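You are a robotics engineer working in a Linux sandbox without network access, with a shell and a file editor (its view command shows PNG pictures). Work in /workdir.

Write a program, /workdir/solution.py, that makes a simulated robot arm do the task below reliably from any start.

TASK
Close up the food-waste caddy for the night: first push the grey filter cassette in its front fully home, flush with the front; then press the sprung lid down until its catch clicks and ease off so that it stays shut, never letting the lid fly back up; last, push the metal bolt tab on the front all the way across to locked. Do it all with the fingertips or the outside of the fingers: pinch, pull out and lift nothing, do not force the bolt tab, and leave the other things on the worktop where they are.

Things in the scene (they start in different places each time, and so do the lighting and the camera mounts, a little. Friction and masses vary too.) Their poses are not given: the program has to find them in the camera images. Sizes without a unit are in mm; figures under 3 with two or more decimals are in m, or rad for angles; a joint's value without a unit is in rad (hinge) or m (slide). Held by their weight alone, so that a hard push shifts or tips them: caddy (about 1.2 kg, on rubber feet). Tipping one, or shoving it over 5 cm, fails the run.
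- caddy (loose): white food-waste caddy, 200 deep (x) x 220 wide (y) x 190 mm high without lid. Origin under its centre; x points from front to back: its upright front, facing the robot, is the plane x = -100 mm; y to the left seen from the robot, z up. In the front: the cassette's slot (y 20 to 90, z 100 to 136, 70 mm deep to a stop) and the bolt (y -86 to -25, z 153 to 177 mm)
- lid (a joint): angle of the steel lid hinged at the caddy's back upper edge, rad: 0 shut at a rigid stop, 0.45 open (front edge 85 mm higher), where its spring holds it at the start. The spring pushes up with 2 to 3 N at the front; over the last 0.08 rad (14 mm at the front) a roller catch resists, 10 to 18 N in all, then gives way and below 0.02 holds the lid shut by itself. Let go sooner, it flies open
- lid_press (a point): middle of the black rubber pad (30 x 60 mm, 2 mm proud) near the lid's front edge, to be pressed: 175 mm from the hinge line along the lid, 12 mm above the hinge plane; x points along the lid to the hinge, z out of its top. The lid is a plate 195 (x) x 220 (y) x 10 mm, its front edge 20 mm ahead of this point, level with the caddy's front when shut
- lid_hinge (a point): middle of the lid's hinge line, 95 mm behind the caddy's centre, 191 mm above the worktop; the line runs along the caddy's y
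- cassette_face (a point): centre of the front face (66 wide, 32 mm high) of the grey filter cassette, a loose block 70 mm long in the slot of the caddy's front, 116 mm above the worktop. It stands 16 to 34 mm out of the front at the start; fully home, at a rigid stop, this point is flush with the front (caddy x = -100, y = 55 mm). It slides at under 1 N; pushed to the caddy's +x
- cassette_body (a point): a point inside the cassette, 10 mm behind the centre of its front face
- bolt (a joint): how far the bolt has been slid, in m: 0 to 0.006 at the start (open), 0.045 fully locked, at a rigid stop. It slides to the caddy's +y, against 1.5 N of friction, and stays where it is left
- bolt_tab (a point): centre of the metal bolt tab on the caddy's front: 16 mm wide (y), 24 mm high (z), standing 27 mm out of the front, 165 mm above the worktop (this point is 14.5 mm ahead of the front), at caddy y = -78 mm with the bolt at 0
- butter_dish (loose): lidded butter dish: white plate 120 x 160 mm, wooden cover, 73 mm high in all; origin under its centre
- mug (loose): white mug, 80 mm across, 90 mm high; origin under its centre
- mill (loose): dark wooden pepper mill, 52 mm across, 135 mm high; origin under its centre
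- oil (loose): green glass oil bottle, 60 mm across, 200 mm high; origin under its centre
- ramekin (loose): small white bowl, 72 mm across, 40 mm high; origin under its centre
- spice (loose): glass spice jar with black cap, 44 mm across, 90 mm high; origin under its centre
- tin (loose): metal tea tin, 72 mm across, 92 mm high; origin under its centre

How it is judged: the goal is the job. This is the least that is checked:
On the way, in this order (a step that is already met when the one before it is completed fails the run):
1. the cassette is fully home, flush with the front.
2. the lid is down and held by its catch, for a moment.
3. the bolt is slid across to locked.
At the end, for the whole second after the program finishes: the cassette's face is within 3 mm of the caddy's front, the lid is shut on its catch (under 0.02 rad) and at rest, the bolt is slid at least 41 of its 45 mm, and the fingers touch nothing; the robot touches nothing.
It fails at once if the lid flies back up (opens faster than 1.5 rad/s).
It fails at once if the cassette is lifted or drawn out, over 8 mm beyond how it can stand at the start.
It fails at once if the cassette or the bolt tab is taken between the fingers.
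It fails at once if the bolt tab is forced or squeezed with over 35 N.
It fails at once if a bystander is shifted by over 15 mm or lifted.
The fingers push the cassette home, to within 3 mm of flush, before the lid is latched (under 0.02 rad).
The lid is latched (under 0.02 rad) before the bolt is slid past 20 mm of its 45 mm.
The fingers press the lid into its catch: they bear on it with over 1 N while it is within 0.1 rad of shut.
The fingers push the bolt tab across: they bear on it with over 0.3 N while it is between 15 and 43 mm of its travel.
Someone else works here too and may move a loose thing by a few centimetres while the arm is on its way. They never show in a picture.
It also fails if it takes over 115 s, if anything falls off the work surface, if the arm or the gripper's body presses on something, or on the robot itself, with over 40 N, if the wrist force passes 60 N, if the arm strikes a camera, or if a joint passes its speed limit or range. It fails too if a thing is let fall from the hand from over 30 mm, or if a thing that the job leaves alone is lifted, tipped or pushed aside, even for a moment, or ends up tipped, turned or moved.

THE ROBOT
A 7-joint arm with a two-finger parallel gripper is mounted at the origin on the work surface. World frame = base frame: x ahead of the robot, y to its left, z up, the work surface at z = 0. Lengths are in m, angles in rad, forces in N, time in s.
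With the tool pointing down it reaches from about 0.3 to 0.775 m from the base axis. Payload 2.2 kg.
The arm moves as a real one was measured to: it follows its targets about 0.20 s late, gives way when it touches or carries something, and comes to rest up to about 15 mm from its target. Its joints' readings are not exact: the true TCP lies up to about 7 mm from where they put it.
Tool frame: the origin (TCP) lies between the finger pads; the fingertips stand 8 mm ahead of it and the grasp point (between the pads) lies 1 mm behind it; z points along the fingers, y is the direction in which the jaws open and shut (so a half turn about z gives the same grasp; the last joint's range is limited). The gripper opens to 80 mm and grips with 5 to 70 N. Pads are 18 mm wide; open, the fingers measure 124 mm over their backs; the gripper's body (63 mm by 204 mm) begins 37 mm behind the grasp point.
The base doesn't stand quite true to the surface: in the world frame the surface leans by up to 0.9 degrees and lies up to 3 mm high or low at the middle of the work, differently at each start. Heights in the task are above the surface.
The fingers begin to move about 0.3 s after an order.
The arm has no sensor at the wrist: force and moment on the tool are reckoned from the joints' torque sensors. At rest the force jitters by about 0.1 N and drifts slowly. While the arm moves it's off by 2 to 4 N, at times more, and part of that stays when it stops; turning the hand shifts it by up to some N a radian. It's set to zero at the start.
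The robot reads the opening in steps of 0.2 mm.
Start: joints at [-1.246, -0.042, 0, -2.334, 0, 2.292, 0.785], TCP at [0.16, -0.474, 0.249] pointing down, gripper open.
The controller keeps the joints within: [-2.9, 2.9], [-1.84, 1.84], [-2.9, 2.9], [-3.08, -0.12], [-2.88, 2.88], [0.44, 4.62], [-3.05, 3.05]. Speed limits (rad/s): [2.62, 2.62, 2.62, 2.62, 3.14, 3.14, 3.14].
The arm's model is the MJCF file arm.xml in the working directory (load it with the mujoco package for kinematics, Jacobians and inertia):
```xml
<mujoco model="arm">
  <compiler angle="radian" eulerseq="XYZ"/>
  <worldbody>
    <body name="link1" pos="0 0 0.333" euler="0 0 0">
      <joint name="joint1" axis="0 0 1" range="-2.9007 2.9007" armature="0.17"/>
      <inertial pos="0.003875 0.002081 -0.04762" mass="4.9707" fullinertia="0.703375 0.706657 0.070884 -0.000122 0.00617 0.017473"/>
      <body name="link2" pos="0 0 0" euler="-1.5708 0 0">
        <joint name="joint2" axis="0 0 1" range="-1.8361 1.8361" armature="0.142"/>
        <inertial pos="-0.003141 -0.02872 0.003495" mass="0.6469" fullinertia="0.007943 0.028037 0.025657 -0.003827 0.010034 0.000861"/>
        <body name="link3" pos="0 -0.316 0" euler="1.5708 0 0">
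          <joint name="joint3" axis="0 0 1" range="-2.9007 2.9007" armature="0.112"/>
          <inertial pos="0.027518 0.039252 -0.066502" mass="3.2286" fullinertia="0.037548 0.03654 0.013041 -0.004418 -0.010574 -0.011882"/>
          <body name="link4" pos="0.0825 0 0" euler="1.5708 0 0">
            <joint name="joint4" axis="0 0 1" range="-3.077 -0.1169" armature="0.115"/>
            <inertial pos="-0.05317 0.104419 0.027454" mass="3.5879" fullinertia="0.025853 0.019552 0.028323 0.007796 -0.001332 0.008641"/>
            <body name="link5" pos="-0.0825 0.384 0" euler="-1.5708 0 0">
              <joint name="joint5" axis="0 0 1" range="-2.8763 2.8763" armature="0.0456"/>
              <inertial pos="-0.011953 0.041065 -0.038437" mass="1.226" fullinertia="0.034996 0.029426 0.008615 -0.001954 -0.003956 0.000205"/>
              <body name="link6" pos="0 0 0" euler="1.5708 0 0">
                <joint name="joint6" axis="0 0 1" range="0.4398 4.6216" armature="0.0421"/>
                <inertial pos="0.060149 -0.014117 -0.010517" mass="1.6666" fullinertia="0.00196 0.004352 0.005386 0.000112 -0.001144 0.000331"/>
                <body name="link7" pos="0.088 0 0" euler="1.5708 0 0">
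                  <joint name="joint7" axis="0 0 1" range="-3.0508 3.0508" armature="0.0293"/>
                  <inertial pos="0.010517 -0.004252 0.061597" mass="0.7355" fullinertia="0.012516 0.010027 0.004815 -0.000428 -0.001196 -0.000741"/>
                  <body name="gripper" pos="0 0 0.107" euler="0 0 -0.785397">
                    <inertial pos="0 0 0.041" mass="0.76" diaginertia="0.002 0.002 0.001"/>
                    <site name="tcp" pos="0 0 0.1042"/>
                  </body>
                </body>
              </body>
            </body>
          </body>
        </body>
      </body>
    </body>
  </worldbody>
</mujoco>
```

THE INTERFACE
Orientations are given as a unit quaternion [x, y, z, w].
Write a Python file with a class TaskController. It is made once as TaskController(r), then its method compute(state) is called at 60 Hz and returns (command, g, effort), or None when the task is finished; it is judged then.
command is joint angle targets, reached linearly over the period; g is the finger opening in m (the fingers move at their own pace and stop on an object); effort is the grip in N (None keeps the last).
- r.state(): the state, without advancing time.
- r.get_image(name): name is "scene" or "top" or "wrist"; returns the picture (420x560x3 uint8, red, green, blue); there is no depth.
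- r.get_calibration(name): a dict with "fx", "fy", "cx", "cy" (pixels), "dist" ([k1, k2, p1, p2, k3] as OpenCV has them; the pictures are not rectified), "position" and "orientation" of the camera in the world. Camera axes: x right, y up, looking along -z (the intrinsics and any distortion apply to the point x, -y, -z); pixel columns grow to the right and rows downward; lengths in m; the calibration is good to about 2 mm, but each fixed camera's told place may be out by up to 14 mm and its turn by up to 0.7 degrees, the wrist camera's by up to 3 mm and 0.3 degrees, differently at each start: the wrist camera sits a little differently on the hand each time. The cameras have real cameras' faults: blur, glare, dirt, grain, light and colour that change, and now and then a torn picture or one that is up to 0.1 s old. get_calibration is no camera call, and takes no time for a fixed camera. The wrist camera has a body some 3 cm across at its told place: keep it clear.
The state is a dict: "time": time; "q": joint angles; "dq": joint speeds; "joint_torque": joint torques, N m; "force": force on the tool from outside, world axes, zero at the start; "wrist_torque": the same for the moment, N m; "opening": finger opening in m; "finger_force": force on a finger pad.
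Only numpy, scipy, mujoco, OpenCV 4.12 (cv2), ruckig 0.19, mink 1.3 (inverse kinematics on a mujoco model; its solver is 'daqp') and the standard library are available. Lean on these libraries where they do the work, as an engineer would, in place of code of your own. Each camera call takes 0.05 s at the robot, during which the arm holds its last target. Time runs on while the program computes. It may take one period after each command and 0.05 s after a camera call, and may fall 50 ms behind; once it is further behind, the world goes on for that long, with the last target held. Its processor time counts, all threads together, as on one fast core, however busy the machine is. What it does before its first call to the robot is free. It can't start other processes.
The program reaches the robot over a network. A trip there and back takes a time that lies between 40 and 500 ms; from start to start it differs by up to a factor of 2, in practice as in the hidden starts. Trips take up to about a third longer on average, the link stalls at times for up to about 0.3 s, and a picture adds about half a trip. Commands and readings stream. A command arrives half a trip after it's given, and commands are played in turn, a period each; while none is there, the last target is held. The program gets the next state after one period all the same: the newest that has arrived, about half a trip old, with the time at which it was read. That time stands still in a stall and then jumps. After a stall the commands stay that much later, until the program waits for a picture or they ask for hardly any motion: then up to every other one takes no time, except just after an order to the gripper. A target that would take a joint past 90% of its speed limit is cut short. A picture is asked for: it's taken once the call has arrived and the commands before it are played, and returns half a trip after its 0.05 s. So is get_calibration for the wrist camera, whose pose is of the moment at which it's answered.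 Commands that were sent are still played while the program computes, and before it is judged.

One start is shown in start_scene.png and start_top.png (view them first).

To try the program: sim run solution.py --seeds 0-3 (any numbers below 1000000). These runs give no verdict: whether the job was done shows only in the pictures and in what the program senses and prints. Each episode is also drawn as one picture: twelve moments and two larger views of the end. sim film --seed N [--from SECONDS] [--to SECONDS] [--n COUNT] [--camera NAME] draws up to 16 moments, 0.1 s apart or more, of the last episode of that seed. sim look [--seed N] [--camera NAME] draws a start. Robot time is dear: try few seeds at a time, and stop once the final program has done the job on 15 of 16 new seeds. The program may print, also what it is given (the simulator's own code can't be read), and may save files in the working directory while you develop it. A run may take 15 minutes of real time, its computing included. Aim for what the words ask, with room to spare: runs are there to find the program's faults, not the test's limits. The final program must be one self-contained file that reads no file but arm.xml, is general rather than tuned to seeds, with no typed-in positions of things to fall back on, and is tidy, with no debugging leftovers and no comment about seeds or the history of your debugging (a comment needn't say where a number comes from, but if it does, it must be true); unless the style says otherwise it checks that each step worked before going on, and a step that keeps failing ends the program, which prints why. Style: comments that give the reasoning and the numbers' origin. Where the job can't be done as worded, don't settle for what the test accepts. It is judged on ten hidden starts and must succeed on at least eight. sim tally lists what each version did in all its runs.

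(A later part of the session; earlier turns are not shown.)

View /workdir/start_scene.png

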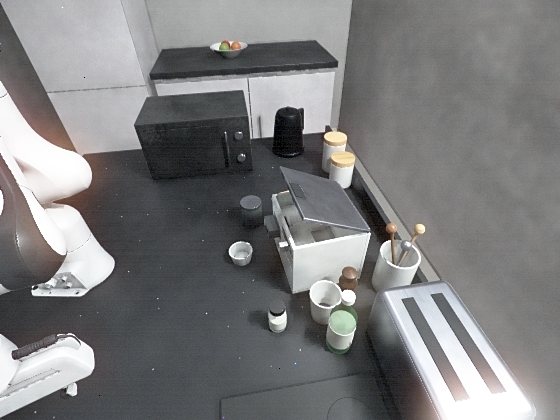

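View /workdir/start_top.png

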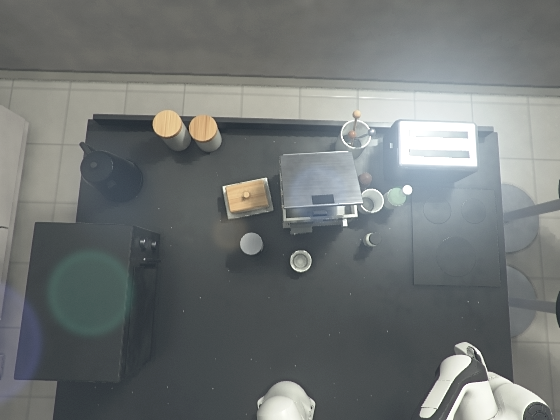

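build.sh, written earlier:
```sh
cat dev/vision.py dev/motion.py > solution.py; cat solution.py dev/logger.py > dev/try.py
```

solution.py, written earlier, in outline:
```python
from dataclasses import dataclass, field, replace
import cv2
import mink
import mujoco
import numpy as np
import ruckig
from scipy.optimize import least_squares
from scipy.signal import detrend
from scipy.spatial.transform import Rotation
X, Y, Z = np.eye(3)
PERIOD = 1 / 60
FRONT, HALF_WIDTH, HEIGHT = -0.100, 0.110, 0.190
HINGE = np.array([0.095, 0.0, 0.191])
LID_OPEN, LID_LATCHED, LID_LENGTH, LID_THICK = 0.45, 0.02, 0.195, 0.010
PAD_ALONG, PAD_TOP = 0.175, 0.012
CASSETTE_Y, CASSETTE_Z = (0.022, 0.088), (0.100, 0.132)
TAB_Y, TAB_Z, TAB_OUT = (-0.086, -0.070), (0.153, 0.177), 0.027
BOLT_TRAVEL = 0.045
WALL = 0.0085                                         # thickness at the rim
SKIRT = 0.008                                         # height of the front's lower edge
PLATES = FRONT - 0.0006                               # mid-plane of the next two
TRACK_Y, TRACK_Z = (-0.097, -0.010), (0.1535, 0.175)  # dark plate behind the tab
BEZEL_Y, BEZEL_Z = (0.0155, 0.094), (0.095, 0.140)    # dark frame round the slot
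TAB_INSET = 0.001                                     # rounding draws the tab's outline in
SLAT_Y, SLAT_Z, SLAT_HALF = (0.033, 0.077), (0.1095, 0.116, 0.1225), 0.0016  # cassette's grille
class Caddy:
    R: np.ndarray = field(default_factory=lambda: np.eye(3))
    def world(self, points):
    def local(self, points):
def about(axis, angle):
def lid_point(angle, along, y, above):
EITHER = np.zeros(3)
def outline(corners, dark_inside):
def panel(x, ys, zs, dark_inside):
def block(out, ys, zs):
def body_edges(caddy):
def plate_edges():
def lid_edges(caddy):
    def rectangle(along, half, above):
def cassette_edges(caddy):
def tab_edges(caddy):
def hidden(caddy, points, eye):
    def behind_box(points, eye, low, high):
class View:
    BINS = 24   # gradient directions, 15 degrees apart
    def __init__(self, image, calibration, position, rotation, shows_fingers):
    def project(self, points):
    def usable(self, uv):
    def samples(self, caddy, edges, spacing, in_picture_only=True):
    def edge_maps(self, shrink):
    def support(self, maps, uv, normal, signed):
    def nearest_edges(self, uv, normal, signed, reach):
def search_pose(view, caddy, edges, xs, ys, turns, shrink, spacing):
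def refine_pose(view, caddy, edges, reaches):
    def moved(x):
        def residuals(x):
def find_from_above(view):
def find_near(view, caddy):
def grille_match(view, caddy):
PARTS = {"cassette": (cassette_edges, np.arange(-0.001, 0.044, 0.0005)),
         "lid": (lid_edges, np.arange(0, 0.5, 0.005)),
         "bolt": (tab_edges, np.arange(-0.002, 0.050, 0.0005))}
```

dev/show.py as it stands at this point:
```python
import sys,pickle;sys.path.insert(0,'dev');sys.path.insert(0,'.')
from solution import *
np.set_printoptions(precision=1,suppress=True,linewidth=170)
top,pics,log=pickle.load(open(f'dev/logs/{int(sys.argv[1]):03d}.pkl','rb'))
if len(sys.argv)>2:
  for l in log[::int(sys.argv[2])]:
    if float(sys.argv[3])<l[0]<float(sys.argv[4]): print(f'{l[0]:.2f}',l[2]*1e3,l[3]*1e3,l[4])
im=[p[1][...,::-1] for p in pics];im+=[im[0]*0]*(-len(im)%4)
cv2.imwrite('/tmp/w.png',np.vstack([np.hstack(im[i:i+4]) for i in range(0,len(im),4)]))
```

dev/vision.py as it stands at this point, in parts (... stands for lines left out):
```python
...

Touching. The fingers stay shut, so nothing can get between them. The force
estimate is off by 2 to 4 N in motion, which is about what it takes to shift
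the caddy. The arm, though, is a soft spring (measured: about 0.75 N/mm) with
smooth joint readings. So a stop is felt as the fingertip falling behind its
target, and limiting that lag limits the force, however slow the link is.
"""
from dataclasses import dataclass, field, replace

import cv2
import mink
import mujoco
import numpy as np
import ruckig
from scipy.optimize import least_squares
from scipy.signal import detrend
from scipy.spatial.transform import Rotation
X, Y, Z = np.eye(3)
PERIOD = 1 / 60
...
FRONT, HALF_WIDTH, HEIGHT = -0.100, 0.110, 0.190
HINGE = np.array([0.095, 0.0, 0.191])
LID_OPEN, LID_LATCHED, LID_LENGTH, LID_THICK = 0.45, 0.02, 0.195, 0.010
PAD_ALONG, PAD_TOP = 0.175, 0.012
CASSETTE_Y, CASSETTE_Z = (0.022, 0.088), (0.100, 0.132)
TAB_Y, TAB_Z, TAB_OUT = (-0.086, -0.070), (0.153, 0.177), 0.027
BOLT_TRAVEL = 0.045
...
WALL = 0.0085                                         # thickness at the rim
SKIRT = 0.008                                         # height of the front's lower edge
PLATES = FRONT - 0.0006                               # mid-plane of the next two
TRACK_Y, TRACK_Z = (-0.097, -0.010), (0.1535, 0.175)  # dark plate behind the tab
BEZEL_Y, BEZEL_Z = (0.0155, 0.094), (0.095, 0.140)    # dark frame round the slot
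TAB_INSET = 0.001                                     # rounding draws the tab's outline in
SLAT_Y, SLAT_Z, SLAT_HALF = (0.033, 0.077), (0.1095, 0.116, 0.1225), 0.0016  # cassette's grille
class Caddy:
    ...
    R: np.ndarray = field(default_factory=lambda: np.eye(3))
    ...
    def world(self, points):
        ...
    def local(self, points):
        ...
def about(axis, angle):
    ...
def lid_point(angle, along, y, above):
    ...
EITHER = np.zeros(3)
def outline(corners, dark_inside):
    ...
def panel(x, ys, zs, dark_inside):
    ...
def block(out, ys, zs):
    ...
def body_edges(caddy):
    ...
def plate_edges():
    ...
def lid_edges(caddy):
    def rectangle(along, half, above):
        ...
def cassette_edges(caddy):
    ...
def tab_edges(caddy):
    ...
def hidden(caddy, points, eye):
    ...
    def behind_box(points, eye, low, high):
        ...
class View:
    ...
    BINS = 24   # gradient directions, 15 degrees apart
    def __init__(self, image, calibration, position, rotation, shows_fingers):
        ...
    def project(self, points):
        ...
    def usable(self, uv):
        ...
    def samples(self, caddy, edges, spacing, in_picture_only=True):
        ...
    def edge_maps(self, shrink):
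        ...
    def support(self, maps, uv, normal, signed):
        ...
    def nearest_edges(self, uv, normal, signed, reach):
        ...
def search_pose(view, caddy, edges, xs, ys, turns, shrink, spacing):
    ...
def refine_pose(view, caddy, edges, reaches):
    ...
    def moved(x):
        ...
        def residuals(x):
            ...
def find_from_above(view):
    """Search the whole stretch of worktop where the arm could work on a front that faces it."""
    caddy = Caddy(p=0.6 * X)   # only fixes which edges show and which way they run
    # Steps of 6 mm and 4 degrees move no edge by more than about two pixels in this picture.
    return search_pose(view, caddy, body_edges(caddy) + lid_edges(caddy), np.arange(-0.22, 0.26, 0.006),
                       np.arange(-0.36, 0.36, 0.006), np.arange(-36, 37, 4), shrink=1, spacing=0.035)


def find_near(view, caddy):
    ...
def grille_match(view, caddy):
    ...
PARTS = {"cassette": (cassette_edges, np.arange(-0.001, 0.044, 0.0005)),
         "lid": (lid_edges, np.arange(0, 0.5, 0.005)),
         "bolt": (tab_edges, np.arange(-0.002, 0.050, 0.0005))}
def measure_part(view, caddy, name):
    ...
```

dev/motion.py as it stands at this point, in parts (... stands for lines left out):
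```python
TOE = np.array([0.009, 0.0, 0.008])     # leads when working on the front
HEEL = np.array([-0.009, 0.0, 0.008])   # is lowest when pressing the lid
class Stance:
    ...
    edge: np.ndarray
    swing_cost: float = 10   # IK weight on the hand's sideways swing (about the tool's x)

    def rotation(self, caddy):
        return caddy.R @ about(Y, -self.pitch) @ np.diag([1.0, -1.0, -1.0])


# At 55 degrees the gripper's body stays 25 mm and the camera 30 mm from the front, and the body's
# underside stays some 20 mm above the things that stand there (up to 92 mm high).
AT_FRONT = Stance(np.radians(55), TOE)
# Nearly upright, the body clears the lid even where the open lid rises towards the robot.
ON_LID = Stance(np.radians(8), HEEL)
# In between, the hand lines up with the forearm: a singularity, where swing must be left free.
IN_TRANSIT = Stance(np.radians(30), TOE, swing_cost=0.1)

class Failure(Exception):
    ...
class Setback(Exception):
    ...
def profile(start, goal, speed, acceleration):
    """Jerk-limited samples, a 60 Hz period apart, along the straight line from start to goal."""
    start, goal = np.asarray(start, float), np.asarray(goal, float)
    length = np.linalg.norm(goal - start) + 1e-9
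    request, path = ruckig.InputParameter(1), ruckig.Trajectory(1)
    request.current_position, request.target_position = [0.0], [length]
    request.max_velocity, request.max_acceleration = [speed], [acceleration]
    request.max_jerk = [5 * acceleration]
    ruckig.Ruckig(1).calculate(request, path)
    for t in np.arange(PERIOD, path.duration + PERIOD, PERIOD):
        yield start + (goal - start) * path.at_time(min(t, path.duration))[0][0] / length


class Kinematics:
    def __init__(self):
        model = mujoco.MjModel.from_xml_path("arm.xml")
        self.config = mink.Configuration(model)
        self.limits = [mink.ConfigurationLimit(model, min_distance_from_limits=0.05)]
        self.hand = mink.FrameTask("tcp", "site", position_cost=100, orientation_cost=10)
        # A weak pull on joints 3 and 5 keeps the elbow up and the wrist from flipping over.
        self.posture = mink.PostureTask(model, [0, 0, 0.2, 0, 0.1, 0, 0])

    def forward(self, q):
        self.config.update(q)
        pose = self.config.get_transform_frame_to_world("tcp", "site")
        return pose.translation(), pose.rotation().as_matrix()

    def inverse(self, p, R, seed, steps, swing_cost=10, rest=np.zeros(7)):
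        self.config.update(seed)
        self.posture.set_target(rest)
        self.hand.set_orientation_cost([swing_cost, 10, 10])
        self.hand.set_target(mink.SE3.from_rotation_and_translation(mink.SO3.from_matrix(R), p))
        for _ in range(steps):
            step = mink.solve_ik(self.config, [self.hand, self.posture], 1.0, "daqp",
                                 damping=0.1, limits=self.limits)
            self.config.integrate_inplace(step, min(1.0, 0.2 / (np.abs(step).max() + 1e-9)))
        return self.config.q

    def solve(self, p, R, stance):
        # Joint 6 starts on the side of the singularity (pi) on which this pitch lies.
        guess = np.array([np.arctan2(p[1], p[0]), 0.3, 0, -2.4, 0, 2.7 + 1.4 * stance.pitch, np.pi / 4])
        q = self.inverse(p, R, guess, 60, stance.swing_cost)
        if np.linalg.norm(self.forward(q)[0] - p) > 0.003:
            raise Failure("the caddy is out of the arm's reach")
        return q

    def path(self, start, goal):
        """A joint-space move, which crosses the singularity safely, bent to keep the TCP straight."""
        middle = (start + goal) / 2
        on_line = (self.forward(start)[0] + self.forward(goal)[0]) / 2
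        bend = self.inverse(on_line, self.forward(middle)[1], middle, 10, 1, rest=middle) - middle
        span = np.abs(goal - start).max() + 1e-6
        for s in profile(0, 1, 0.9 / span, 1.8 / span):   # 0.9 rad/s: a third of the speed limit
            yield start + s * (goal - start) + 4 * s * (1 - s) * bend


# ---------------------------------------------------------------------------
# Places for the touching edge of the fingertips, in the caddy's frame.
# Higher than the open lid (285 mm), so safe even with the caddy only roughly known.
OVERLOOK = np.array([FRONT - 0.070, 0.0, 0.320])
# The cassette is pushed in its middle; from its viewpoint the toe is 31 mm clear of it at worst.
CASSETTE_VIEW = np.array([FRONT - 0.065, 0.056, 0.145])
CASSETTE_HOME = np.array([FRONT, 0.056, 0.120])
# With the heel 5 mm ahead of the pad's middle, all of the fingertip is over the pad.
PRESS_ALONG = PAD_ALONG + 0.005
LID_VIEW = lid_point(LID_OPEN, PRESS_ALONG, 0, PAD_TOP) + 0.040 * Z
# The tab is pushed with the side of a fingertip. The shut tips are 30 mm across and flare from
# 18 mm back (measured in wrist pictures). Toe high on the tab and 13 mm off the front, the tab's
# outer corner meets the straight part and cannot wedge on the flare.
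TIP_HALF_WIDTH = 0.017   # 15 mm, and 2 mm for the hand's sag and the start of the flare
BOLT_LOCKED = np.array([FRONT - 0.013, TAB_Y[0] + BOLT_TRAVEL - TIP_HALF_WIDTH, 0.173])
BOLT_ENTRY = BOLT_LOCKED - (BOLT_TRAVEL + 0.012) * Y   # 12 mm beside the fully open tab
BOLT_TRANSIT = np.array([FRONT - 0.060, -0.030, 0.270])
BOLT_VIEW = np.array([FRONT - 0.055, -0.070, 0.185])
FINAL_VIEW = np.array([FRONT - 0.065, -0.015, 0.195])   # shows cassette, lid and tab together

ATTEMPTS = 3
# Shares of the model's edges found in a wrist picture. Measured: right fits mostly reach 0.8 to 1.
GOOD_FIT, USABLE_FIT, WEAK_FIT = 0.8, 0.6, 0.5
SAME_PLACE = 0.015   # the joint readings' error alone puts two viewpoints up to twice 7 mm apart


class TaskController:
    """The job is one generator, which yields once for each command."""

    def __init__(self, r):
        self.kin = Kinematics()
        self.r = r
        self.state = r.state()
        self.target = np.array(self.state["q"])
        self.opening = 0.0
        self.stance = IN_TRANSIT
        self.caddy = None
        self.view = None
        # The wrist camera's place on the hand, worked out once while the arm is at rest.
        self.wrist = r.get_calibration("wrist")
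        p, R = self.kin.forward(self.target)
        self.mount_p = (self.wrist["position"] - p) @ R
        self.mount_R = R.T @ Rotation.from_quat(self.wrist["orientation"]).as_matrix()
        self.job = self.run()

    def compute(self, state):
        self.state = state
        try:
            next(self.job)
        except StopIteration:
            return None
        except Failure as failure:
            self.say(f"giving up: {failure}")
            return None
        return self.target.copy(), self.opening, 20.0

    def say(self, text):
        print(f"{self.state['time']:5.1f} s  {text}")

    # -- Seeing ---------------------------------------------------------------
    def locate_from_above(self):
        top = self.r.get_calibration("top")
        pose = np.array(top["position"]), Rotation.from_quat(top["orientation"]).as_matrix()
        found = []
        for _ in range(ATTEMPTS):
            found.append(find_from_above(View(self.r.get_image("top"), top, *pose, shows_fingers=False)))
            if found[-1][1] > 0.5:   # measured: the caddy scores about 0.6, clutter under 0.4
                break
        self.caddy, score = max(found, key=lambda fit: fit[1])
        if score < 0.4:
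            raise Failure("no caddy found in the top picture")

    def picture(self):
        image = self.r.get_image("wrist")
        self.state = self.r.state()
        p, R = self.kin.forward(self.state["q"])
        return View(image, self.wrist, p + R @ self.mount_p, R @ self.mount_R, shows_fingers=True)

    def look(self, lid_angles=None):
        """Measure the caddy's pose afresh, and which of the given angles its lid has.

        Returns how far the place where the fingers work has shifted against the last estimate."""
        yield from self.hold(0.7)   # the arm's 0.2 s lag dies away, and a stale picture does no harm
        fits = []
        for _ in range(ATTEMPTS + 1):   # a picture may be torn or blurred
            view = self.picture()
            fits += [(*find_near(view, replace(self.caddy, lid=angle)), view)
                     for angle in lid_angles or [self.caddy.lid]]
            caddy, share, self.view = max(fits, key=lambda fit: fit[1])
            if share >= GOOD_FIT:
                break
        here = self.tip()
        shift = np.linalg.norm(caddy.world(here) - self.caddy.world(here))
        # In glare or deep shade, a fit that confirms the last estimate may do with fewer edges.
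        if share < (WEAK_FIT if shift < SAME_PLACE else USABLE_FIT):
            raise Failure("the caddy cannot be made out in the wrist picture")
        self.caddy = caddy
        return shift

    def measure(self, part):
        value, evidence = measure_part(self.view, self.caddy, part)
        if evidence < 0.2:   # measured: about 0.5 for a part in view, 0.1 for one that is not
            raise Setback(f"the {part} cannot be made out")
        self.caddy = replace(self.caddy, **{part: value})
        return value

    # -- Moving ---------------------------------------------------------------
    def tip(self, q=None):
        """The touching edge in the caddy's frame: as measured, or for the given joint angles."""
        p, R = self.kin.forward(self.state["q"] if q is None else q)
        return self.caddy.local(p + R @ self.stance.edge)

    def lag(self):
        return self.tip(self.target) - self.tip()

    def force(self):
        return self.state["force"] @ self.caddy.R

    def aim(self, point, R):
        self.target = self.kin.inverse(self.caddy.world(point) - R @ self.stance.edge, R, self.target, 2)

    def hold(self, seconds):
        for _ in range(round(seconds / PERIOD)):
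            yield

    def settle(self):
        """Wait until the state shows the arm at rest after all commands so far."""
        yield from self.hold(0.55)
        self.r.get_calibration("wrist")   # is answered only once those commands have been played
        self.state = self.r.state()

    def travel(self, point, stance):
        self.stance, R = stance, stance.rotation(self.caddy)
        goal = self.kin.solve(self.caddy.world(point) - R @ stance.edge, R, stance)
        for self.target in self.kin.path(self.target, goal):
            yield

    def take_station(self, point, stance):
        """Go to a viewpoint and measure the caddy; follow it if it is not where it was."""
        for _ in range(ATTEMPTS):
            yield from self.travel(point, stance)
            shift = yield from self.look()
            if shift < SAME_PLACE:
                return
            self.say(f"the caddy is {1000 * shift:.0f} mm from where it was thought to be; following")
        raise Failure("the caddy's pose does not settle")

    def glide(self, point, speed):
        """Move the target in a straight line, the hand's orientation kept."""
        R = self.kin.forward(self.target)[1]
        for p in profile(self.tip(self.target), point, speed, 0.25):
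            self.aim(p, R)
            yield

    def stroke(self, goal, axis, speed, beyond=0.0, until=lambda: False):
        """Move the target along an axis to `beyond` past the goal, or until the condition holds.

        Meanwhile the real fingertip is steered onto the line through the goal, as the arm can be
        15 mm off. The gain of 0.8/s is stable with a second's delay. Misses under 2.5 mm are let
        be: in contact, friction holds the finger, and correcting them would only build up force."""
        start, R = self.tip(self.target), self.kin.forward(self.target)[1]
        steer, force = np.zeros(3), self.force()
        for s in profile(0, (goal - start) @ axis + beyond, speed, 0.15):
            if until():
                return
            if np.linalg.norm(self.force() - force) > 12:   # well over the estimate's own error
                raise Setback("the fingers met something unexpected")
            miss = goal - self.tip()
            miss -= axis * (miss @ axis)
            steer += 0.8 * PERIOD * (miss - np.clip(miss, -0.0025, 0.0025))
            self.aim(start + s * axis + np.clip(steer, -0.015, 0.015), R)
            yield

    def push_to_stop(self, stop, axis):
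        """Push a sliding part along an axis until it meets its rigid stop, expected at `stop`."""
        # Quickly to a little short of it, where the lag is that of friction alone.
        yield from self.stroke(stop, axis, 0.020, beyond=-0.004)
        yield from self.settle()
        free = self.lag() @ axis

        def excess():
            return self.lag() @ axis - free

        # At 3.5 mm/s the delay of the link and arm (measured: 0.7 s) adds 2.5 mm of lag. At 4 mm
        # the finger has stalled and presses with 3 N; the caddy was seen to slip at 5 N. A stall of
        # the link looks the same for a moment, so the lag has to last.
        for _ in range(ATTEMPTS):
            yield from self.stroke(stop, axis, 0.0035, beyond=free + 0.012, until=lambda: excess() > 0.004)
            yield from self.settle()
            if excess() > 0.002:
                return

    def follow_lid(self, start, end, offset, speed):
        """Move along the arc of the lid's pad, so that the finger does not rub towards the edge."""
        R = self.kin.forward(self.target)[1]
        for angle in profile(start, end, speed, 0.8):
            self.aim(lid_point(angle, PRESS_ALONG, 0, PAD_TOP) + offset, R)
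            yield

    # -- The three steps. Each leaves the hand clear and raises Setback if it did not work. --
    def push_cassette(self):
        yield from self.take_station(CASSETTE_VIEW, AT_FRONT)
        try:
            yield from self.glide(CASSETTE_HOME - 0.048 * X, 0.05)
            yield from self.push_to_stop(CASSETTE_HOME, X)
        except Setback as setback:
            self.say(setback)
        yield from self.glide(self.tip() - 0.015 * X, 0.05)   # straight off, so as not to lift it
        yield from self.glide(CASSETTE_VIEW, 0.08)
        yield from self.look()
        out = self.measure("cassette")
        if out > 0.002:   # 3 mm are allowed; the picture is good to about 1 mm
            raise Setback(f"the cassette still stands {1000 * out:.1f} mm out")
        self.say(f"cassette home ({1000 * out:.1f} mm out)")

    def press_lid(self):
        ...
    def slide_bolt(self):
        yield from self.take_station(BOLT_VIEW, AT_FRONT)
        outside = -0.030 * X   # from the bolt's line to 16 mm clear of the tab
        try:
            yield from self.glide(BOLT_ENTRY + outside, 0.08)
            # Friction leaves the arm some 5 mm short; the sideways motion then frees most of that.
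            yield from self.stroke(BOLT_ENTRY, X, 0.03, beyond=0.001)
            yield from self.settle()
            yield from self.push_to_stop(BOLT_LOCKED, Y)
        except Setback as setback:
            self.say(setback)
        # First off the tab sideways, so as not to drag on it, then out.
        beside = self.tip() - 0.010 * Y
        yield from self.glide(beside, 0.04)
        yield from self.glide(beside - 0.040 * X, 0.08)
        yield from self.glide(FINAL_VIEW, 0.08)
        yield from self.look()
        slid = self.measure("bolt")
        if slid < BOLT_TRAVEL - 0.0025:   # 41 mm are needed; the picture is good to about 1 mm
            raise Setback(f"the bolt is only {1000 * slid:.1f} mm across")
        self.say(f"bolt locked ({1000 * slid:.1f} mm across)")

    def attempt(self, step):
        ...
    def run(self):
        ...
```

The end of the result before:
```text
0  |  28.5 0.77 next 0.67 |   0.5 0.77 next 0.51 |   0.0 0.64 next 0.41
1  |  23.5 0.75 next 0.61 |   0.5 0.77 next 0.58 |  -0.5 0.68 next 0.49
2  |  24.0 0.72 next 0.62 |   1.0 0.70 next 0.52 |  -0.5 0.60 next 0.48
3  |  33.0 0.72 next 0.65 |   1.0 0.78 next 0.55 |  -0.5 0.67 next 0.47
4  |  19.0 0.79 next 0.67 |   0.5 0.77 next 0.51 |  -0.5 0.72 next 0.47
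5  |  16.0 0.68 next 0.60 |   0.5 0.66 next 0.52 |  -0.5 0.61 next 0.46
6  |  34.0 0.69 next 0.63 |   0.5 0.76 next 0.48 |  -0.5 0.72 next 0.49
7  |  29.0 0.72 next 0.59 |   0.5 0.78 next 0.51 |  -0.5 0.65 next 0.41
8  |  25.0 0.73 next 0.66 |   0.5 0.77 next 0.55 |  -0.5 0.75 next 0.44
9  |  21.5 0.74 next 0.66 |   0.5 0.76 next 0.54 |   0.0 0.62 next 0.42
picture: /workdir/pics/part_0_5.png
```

```bash
cd /workdir; cat > dev/ends.py <<'E'
import sys,subprocess,cv2,numpy as np
out=[]
for s in sys.argv[1:]:
    f=subprocess.run(['sim','film','--seed',s,'--camera','top','--n','2'],capture_output=True,text=True).stdout.split()[-1];im=cv2.imread(f);print(f,im.shape);out.append(im)
E
python dev/ends.py 6
```

View /workdir/pics/part_0_5.png

```text
/workdir/pics/part_1_6.png (450, 1200, 3)
```

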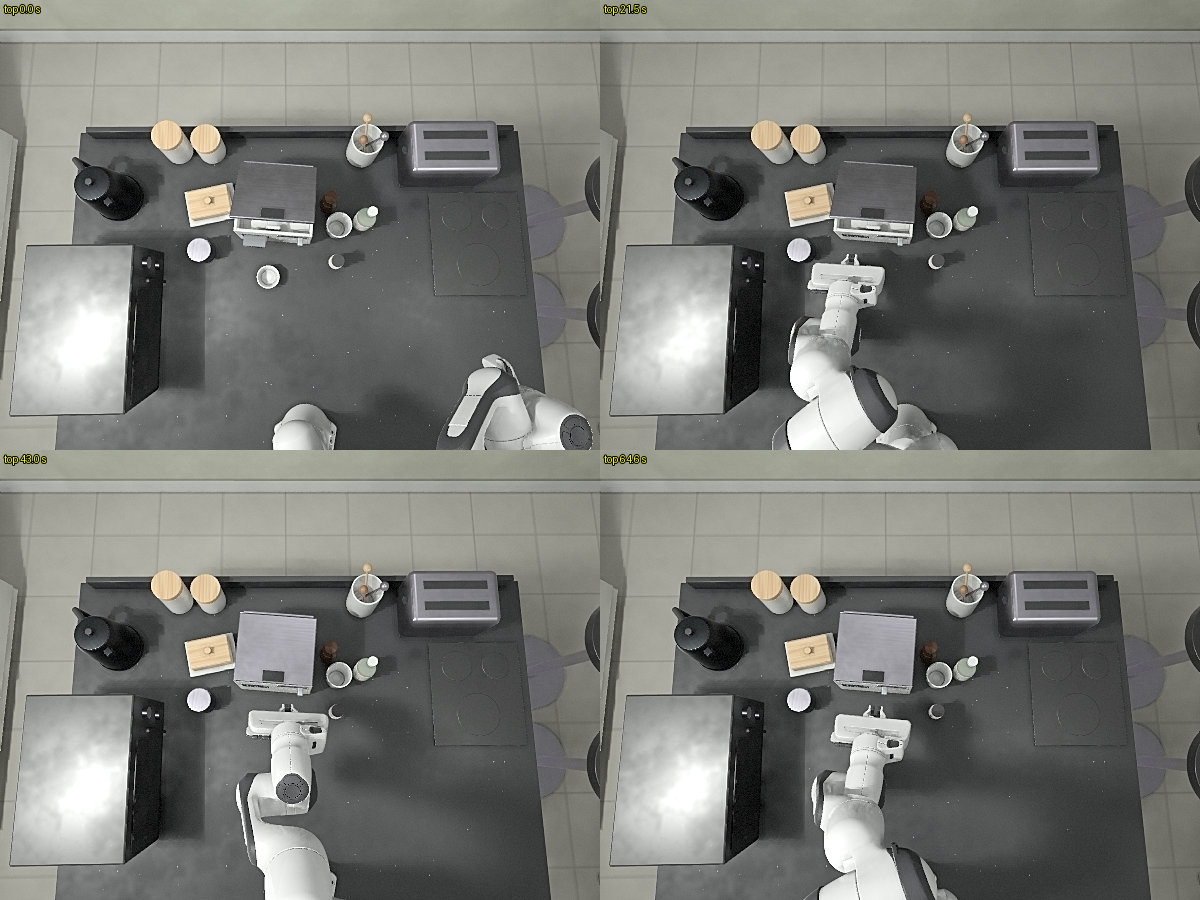

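```bash
cd /workdir; cat > dev/ends.py <<'E'
import sys,subprocess,cv2,numpy as np
out=[]
for s in sys.argv[1:]:
    f=subprocess.run(['sim','film','--seed',s,'--camera','top','--n','2'],capture_output=True,text=True).stdout.split()[-1];im=cv2.imread(f,0)
    a,b=im[:,:600],im[:,600:];o=cv2.resize(np.dstack([b,b,a])[130:320,160:440],None,fx=1.8,fy=1.8);cv2.putText(o,s,(5,20),0,.7,(0,255,255),2);out.append(o)
out+=[out[0]*0]*(-len(out)%4)
cv2.imwrite('/tmp/w.png',np.vstack([np.hstack(out[i:i+4]) for i in range(0,len(out),4)]))
E
python dev/ends.py 1 2 3 4 5 6 7 8 9 10
cat > dev/injA.py <<'E'
_B2=TaskController
class TaskController(_B2):
    """belief displaced before each station (= caddy moved on the way); first lid press given up inside the catch"""
    n=0
    def take_station(self,point,stance):
        self.n+=1
        d={1:[-.025,.03,0],2:[.03,-.025,0],4:[.015,.035,0]}.get(self.n)
        if d: self.caddy=replace(self.caddy,p=self.caddy.p+d,R=about(Z,.08)@self.caddy.R)
        yield from super().take_station(point,stance)
    def force(self):
        f=super().force()
        return f+[0,0,30] if self.n==2 and self.stance is ON_LID and self.lag()[2]<-.017 and self.tip()[2]<.222 else f
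E
cat > dev/injB.py <<'E'
_B2=TaskController
class TaskController(_B2):
    """belief displaced after the station's look (= caddy moved at the last moment)"""
    n=0
    def take_station(self,point,stance):
        self.n+=1
        yield from super().take_station(point,stance)
        d={1:[-.025,0,0],4:[0,.025,0]}.get(self.n)
        if d: self.caddy=replace(self.caddy,p=self.caddy.world(d))
E
cat dev/try.py dev/injA.py > dev/tA.py; cat dev/try.py dev/injB.py > dev/tB.py; sim run dev/tA.py --seeds 11; sim run dev/tB.py --seeds 12
```

View /tmp/w.png

```text
seed 11: ran (85.82 s, 3.27 s of it while the program computed)
  peaks (forces smoothed over 0.04 s; joint_speed as a share of its limit): {'wrist_N': 17.78, 'joint_speed': 0.36}
  printed:
      4.9 s     look [642.   -2.5   3.5] [ -0.6  -1.4 -11.4] shift 14.6 pics 1
      8.8 s     look [640.6   9.8  -1.5] [  0.8  -0.5 -10.8] shift 32.4 pics 1
      8.8 s  the caddy is 32 mm from where it was thought to be; following
     11.0 s     look [641.    9.5  -0.9] [  0.7  -0.6 -10.7] shift 0.5 pics 1
     21.1 s     stop miss [ 1.1 -1.8 -0.6] lag [10.3  1.8 -2.1]
     24.6 s     look [641.1   9.1  -1. ] [  0.7  -0.6 -10.7] shift 0.4 pics 1
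     24.6 s  cassette home (0.5 mm out)
     30.1 s     look [644.2  -5.3  -2.5] [ -0.4  -0.5 -11.8] shift 34.0 pics 1
     30.1 s  the caddy is 34 mm from where it was thought to be; following
     32.5 s     look [641.1  -5.    0.2] [ -0.6  -1.  -11.9] shift 6.2 pics 1
     43.5 s     look [640.5  -4.9   0.4] [ -0.6  -0.8 -11.6] shift 0.6 pics 1
     43.5 s  the lid came back up
     45.3 s     look [640.5  -4.9   0.3] [ -0.6  -0.8 -11.7] shift 0.1 pics 1
     58.4 s     look [641.1  -4.2  -1.7] [ -0.2  -0.6 -11.8] shift 2.5 pics 1
     58.4 s  lid latched
     63.5 s     look [641.6   8.3   1.3] [  0.5  -0.9 -10.6] shift 23.5 pics 1
     63.5 s  the caddy is 23 mm from where it was thought to be; following
     65.6 s     look [642.    8.5   1.5] [  0.7  -1.  -10.5] shift 0.5 pics 1
     78.3 s     stop miss [-2.6  2.6  0.1] lag [ 5.   6.9 -0.5]
     82.7 s     look [642.2   9.4   0.5] [  0.7  -1.  -10.6] shift 1.7 pics 1
     82.7 s  bolt locked (43.5 mm across)
     82.7 s  finished; last picture: cassette -0.5 mm out, lid at 0.000 rad
    log 10
seed 11 drawn, picture: /workdir/pics/film_14_11.png
1 run
seed 12: ran (87.54 s, 3.17 s of it while the program computed)
  peaks (forces smoothed over 0.04 s; joint_speed as a share of its limit): {'wrist_N': 20.71, 'joint_speed': 0.36}
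  printed:
      4.7 s     look [649.9 118.7  10.6] [-0.2 -1.4 -7.6] shift 9.4 pics 1
      8.1 s     look [647.2 128.4   7.6] [ 0.7 -0.9 -7.2] shift 6.5 pics 1
     21.8 s     stop miss [11.1 -2.1  0.5] lag [ 7.4  3.1 -1.6]
     25.2 s     look [647.1 128.6   6.9] [ 0.8 -0.7 -7.2] shift 25.2 pics 1
     25.2 s  the cassette still stands 15.0 mm out
     27.3 s     look [647.3 128.5   7.7] [ 0.8 -0.9 -7.1] shift 0.6 pics 1
     37.3 s     stop miss [ 0.9 -2.6 -0.3] lag [11.   3.7 -1.6]
     40.6 s     look [647.2 128.1   7.5] [ 0.7 -0.9 -7.1] shift 0.3 pics 1
     40.6 s  cassette home (0.5 mm out)
     45.7 s     look [648.8 114.7   6.7] [-0.4 -0.8 -8.3] shift 6.8 pics 1
     59.4 s     look [650.4 114.5   5.3] [-0.2 -0.6 -8.3] shift 3.0 pics 1
     59.4 s  lid latched
     64.3 s     look [647.7 127.8  10.2] [ 0.8 -1.2 -6.8] shift 7.3 pics 1
     79.9 s     stop miss [ 3.5  9.9 -1.9] lag [ 4.9 12.3  1.6]
     84.2 s     look [666.3 140.2   9.3] [ 0.7 -1.3 -9.6] shift 16.3 pics 1
     84.2 s  bolt locked (44.0 mm across)
     84.2 s  finished; last picture: cassette -0.5 mm out, lid at 0.000 rad
    log 11
seed 12 drawn, picture: /workdir/pics/film_15_12.png
1 run
```

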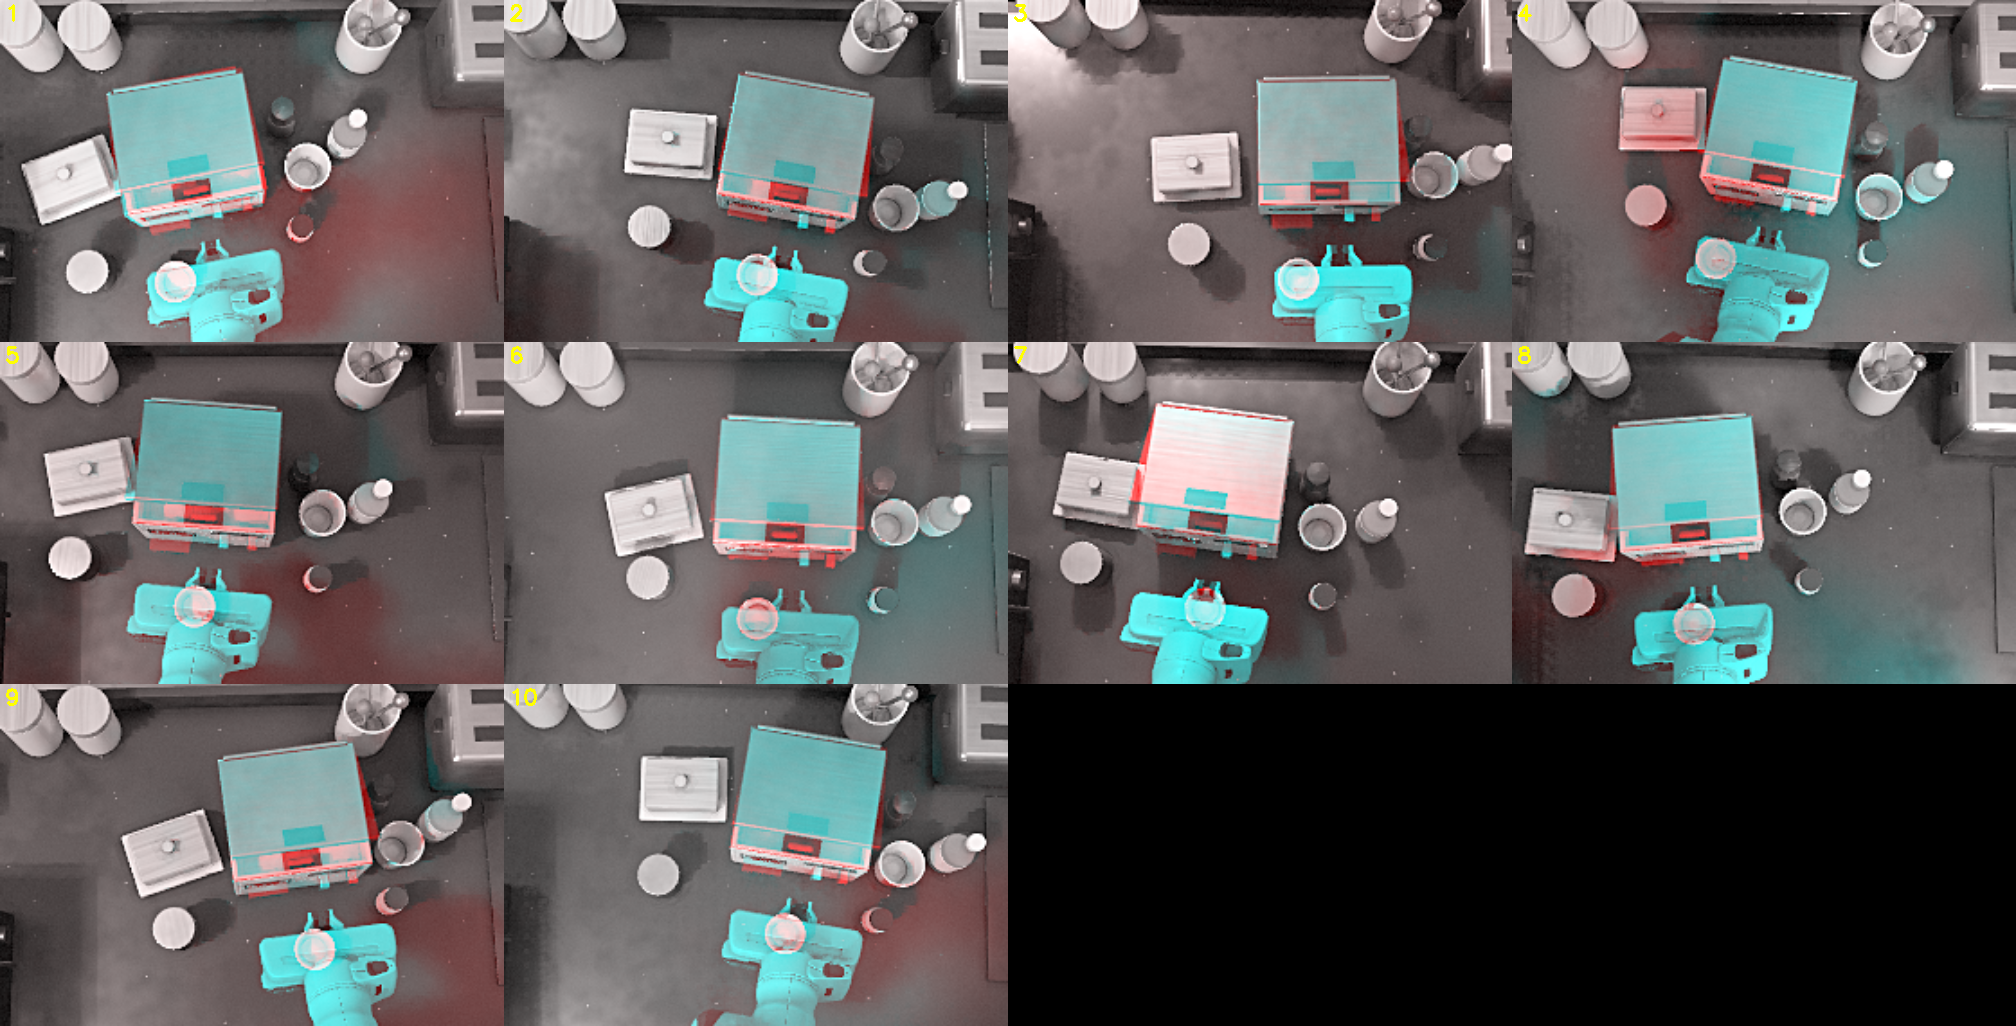

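```bash
cd /workdir; python - <<'E'
v=open('dev/vision.py').read()
v=v.replace("# Steps of 6 mm and 4 degrees move no edge by more than about two pixels in this picture.","# Steps of 6 mm and 4 degrees leave no edge more than about two pixels off in this picture.")
v=v.replace("from dataclasses import dataclass, field, replace","from dataclasses import dataclass, field, replace")
open('dev/vision.py','w').write(v)
s=open('dev/motion.py').read()
s=s.replace("""# At 55 degrees the gripper's body stays 25 mm and the camera 30 mm from the front, and the body's
# underside stays some 20 mm above the things that stand there (up to 92 mm high).""","""# With the toe on the flush cassette, 55 degrees keeps the gripper's body 25 mm and the camera's
# centre 33 mm from the front, and the body 20 mm above the things standing there (up to 92 mm).""")
s=s.replace("""        # At 3.5 mm/s the delay of the link and arm (measured: 0.7 s) adds 2.5 mm of lag. At 4 mm
        # the finger has stalled and presses with 3 N; the caddy was seen to slip at 5 N. A stall of
        # the link looks the same for a moment, so the lag has to last.
""","""        # At 3.5 mm/s the delay of link and arm (measured: 0.7 s) adds 2.5 mm of lag. At 4 mm the
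        # finger has stalled and presses with 3 N, under the 5 N (measured) that slide the caddy.
        # 9 mm of overtravel allow for these 4 mm and 5 mm of camera error. A stall of the link
        # looks like a stop for a moment, so the lag has to last.
""").replace("beyond=free + 0.012","beyond=free + 0.009")
old=s[s.index("            yield from self.glide(BOLT_ENTRY + outside"):s.index("            yield from self.push_to_stop(BOLT_LOCKED, Y)")]
s=s.replace(old,"            yield from self.enter_beside_tab()\n")
s=s.replace("        outside = -0.030 * X   # from the bolt's line to 16 mm clear of the tab\n","")
s=s.replace("    # -- The three steps.",'''    def enter_beside_tab(self):
        rest = self.force()
        yield from self.glide(BOLT_ENTRY - 0.030 * X, 0.08)   # 16 mm further out than the tab
        yield from self.stroke(BOLT_ENTRY, X, 0.03, beyond=0.001)
        yield from self.settle()
        # Friction leaves the arm some 5 mm short (measured), most of which the sideways motion
        # frees again. Much more is either the tab in the way or an error of the arm to be made up.
        short = (BOLT_ENTRY - self.tip())[0]
        if short > 0.008:
            if (rest - self.force())[0] > 4:
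                raise Setback("the way in beside the tab is blocked")
            yield from self.stroke(BOLT_ENTRY, X, 0.02, beyond=short - 0.004)
            yield from self.settle()

    # -- The three steps.''')
s=s.replace('''                self.say(setback)
        raise Failure(f"{step.__name__} failed''','''                self.say(setback)
            if self.state["time"] > 90:   # an attempt takes up to about 22 of the 115 s
                raise Failure(f"no time left to try {step.__name__} again")
        raise Failure(f"{step.__name__} failed''')
s=s.replace("if evidence < 0.2:   # measured: about 0.5 for a part in view, 0.1 for one that is not","if evidence < 0.22:   # measured: 0.4 to 0.8 for a part in view, up to 0.2 for one that is not")
s=s.replace("41 mm are needed; the picture is good to about 1 mm","41 mm are needed; the picture is good to about 1.5 mm")
open('dev/motion.py','w').write(s)
E
sh dev/build.sh
cat > dev/chk.py <<'E'
import sys,pickle,glob;sys.path.insert(0,'.')
from solution import *
from multiprocessing import Pool
def job(f):
    top,pics,log=pickle.load(open(f,'rb'))[:3];c=top[1];P=np.array(c['position']),Rotation.from_quat(c['orientation']).as_matrix()
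    v=View(top[0],c,*P,False);cd,s=find_from_above(v)
    im=top[0].copy();h=cv2.convexHull(v.project(cd.world(np.array([[x,y,z] for x in(-.13,.11) for y in(-.12,.12) for z in(0,.28)]))).astype(np.int32));cv2.fillConvexPoly(im,h,(60,60,60))
    s2=find_from_above(View(im,c,*P,False))[1]
    t,im,cal,p,R,d=pics[-1];v=View(im,cal,p,R,True);cc,_=find_near(v,Caddy(**d))
    return f,round(float(s),2),round(float(s2),2),np.round(measure_part(v,cc,'bolt'),4)
if __name__=='__main__':
    for o in Pool(4).imap(job,sorted(glob.glob('dev/logs/*'))): print(*o)
E
OMP_NUM_THREADS=1 python dev/chk.py
sed -i 's/{1:\[-.025,0,0\],4:/{3:/' dev/injB.py; cat dev/try.py dev/injB.py > dev/tB.py; sim run dev/tB.py --seeds 12
```

```text
dev/logs/000.pkl 0.57 0.26 [0.044  0.5753]
dev/logs/001.pkl 0.63 0.27 [0.0455 0.5296]
dev/logs/002.pkl 0.65 0.28 [0.0445 0.5   ]
dev/logs/003.pkl 0.58 0.25 [0.0445 0.5755]
dev/logs/004.pkl 0.64 0.26 [0.045  0.5726]
dev/logs/005.pkl 0.63 0.27 [0.0435 0.4485]
dev/logs/006.pkl 0.57 0.27 [0.045  0.5304]
dev/logs/007.pkl 0.55 0.26 [0.044  0.4632]
dev/logs/008.pkl 0.58 0.3 [0.044  0.5212]
dev/logs/009.pkl 0.52 0.26 [0.044  0.4686]
dev/logs/010.pkl 0.63 0.21 [0.0435 0.5077]
dev/logs/011.pkl 0.59 0.29 [0.044  0.5087]
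seed 12: ran (76.25 s, 3.37 s of it while the program computed)
  peaks (forces smoothed over 0.04 s; joint_speed as a share of its limit): {'wrist_N': 20.73, 'joint_speed': 0.36}
  printed:
      4.9 s     look [649.9 118.7  10.6] [-0.2 -1.4 -7.6] shift 9.4 pics 1
      8.3 s     look [647.1 128.4   7.7] [ 0.8 -0.9 -7.1] shift 6.4 pics 1
     18.3 s     stop miss [ 0.9 -2.9  0.9] lag [11.1  3.9 -1.8]
     21.7 s     look [647.2 128.2   7.7] [ 0.8 -1.  -7. ] shift 0.5 pics 1
     21.7 s  cassette home (0.5 mm out)
     26.7 s     look [649.  114.7   6.8] [-0.4 -0.8 -8.3] shift 6.7 pics 1
     40.4 s     look [650.6 114.5   5.3] [-0.2 -0.7 -8.3] shift 2.9 pics 1
     40.4 s  lid latched
     45.4 s     look [647.7 127.8  10.1] [ 0.8 -1.2 -6.8] shift 7.3 pics 1
     48.6 s  the way in beside the tab is blocked
     53.5 s     look [649.1 128.5   8.7] [ 0.6 -1.2 -6.5] shift 24.7 pics 1
     53.5 s  the bolt is only 3.5 mm across
     56.3 s     look [648.2 127.7   9.7] [ 0.7 -1.1 -6.7] shift 1.5 pics 1
     68.7 s     stop miss [-2.   1.7  0.2] lag [ 4.1  8.6 -0.2]
     73.0 s     look [648.5 128.8   8.9] [ 0.7 -1.2 -6.6] shift 1.3 pics 1
     73.0 s  bolt locked (44.5 mm across)
     73.0 s  finished; last picture: cassette -0.5 mm out, lid at 0.000 rad
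    log 12
seed 12 drawn, picture: /workdir/pics/film_16_12.png
1 run
```

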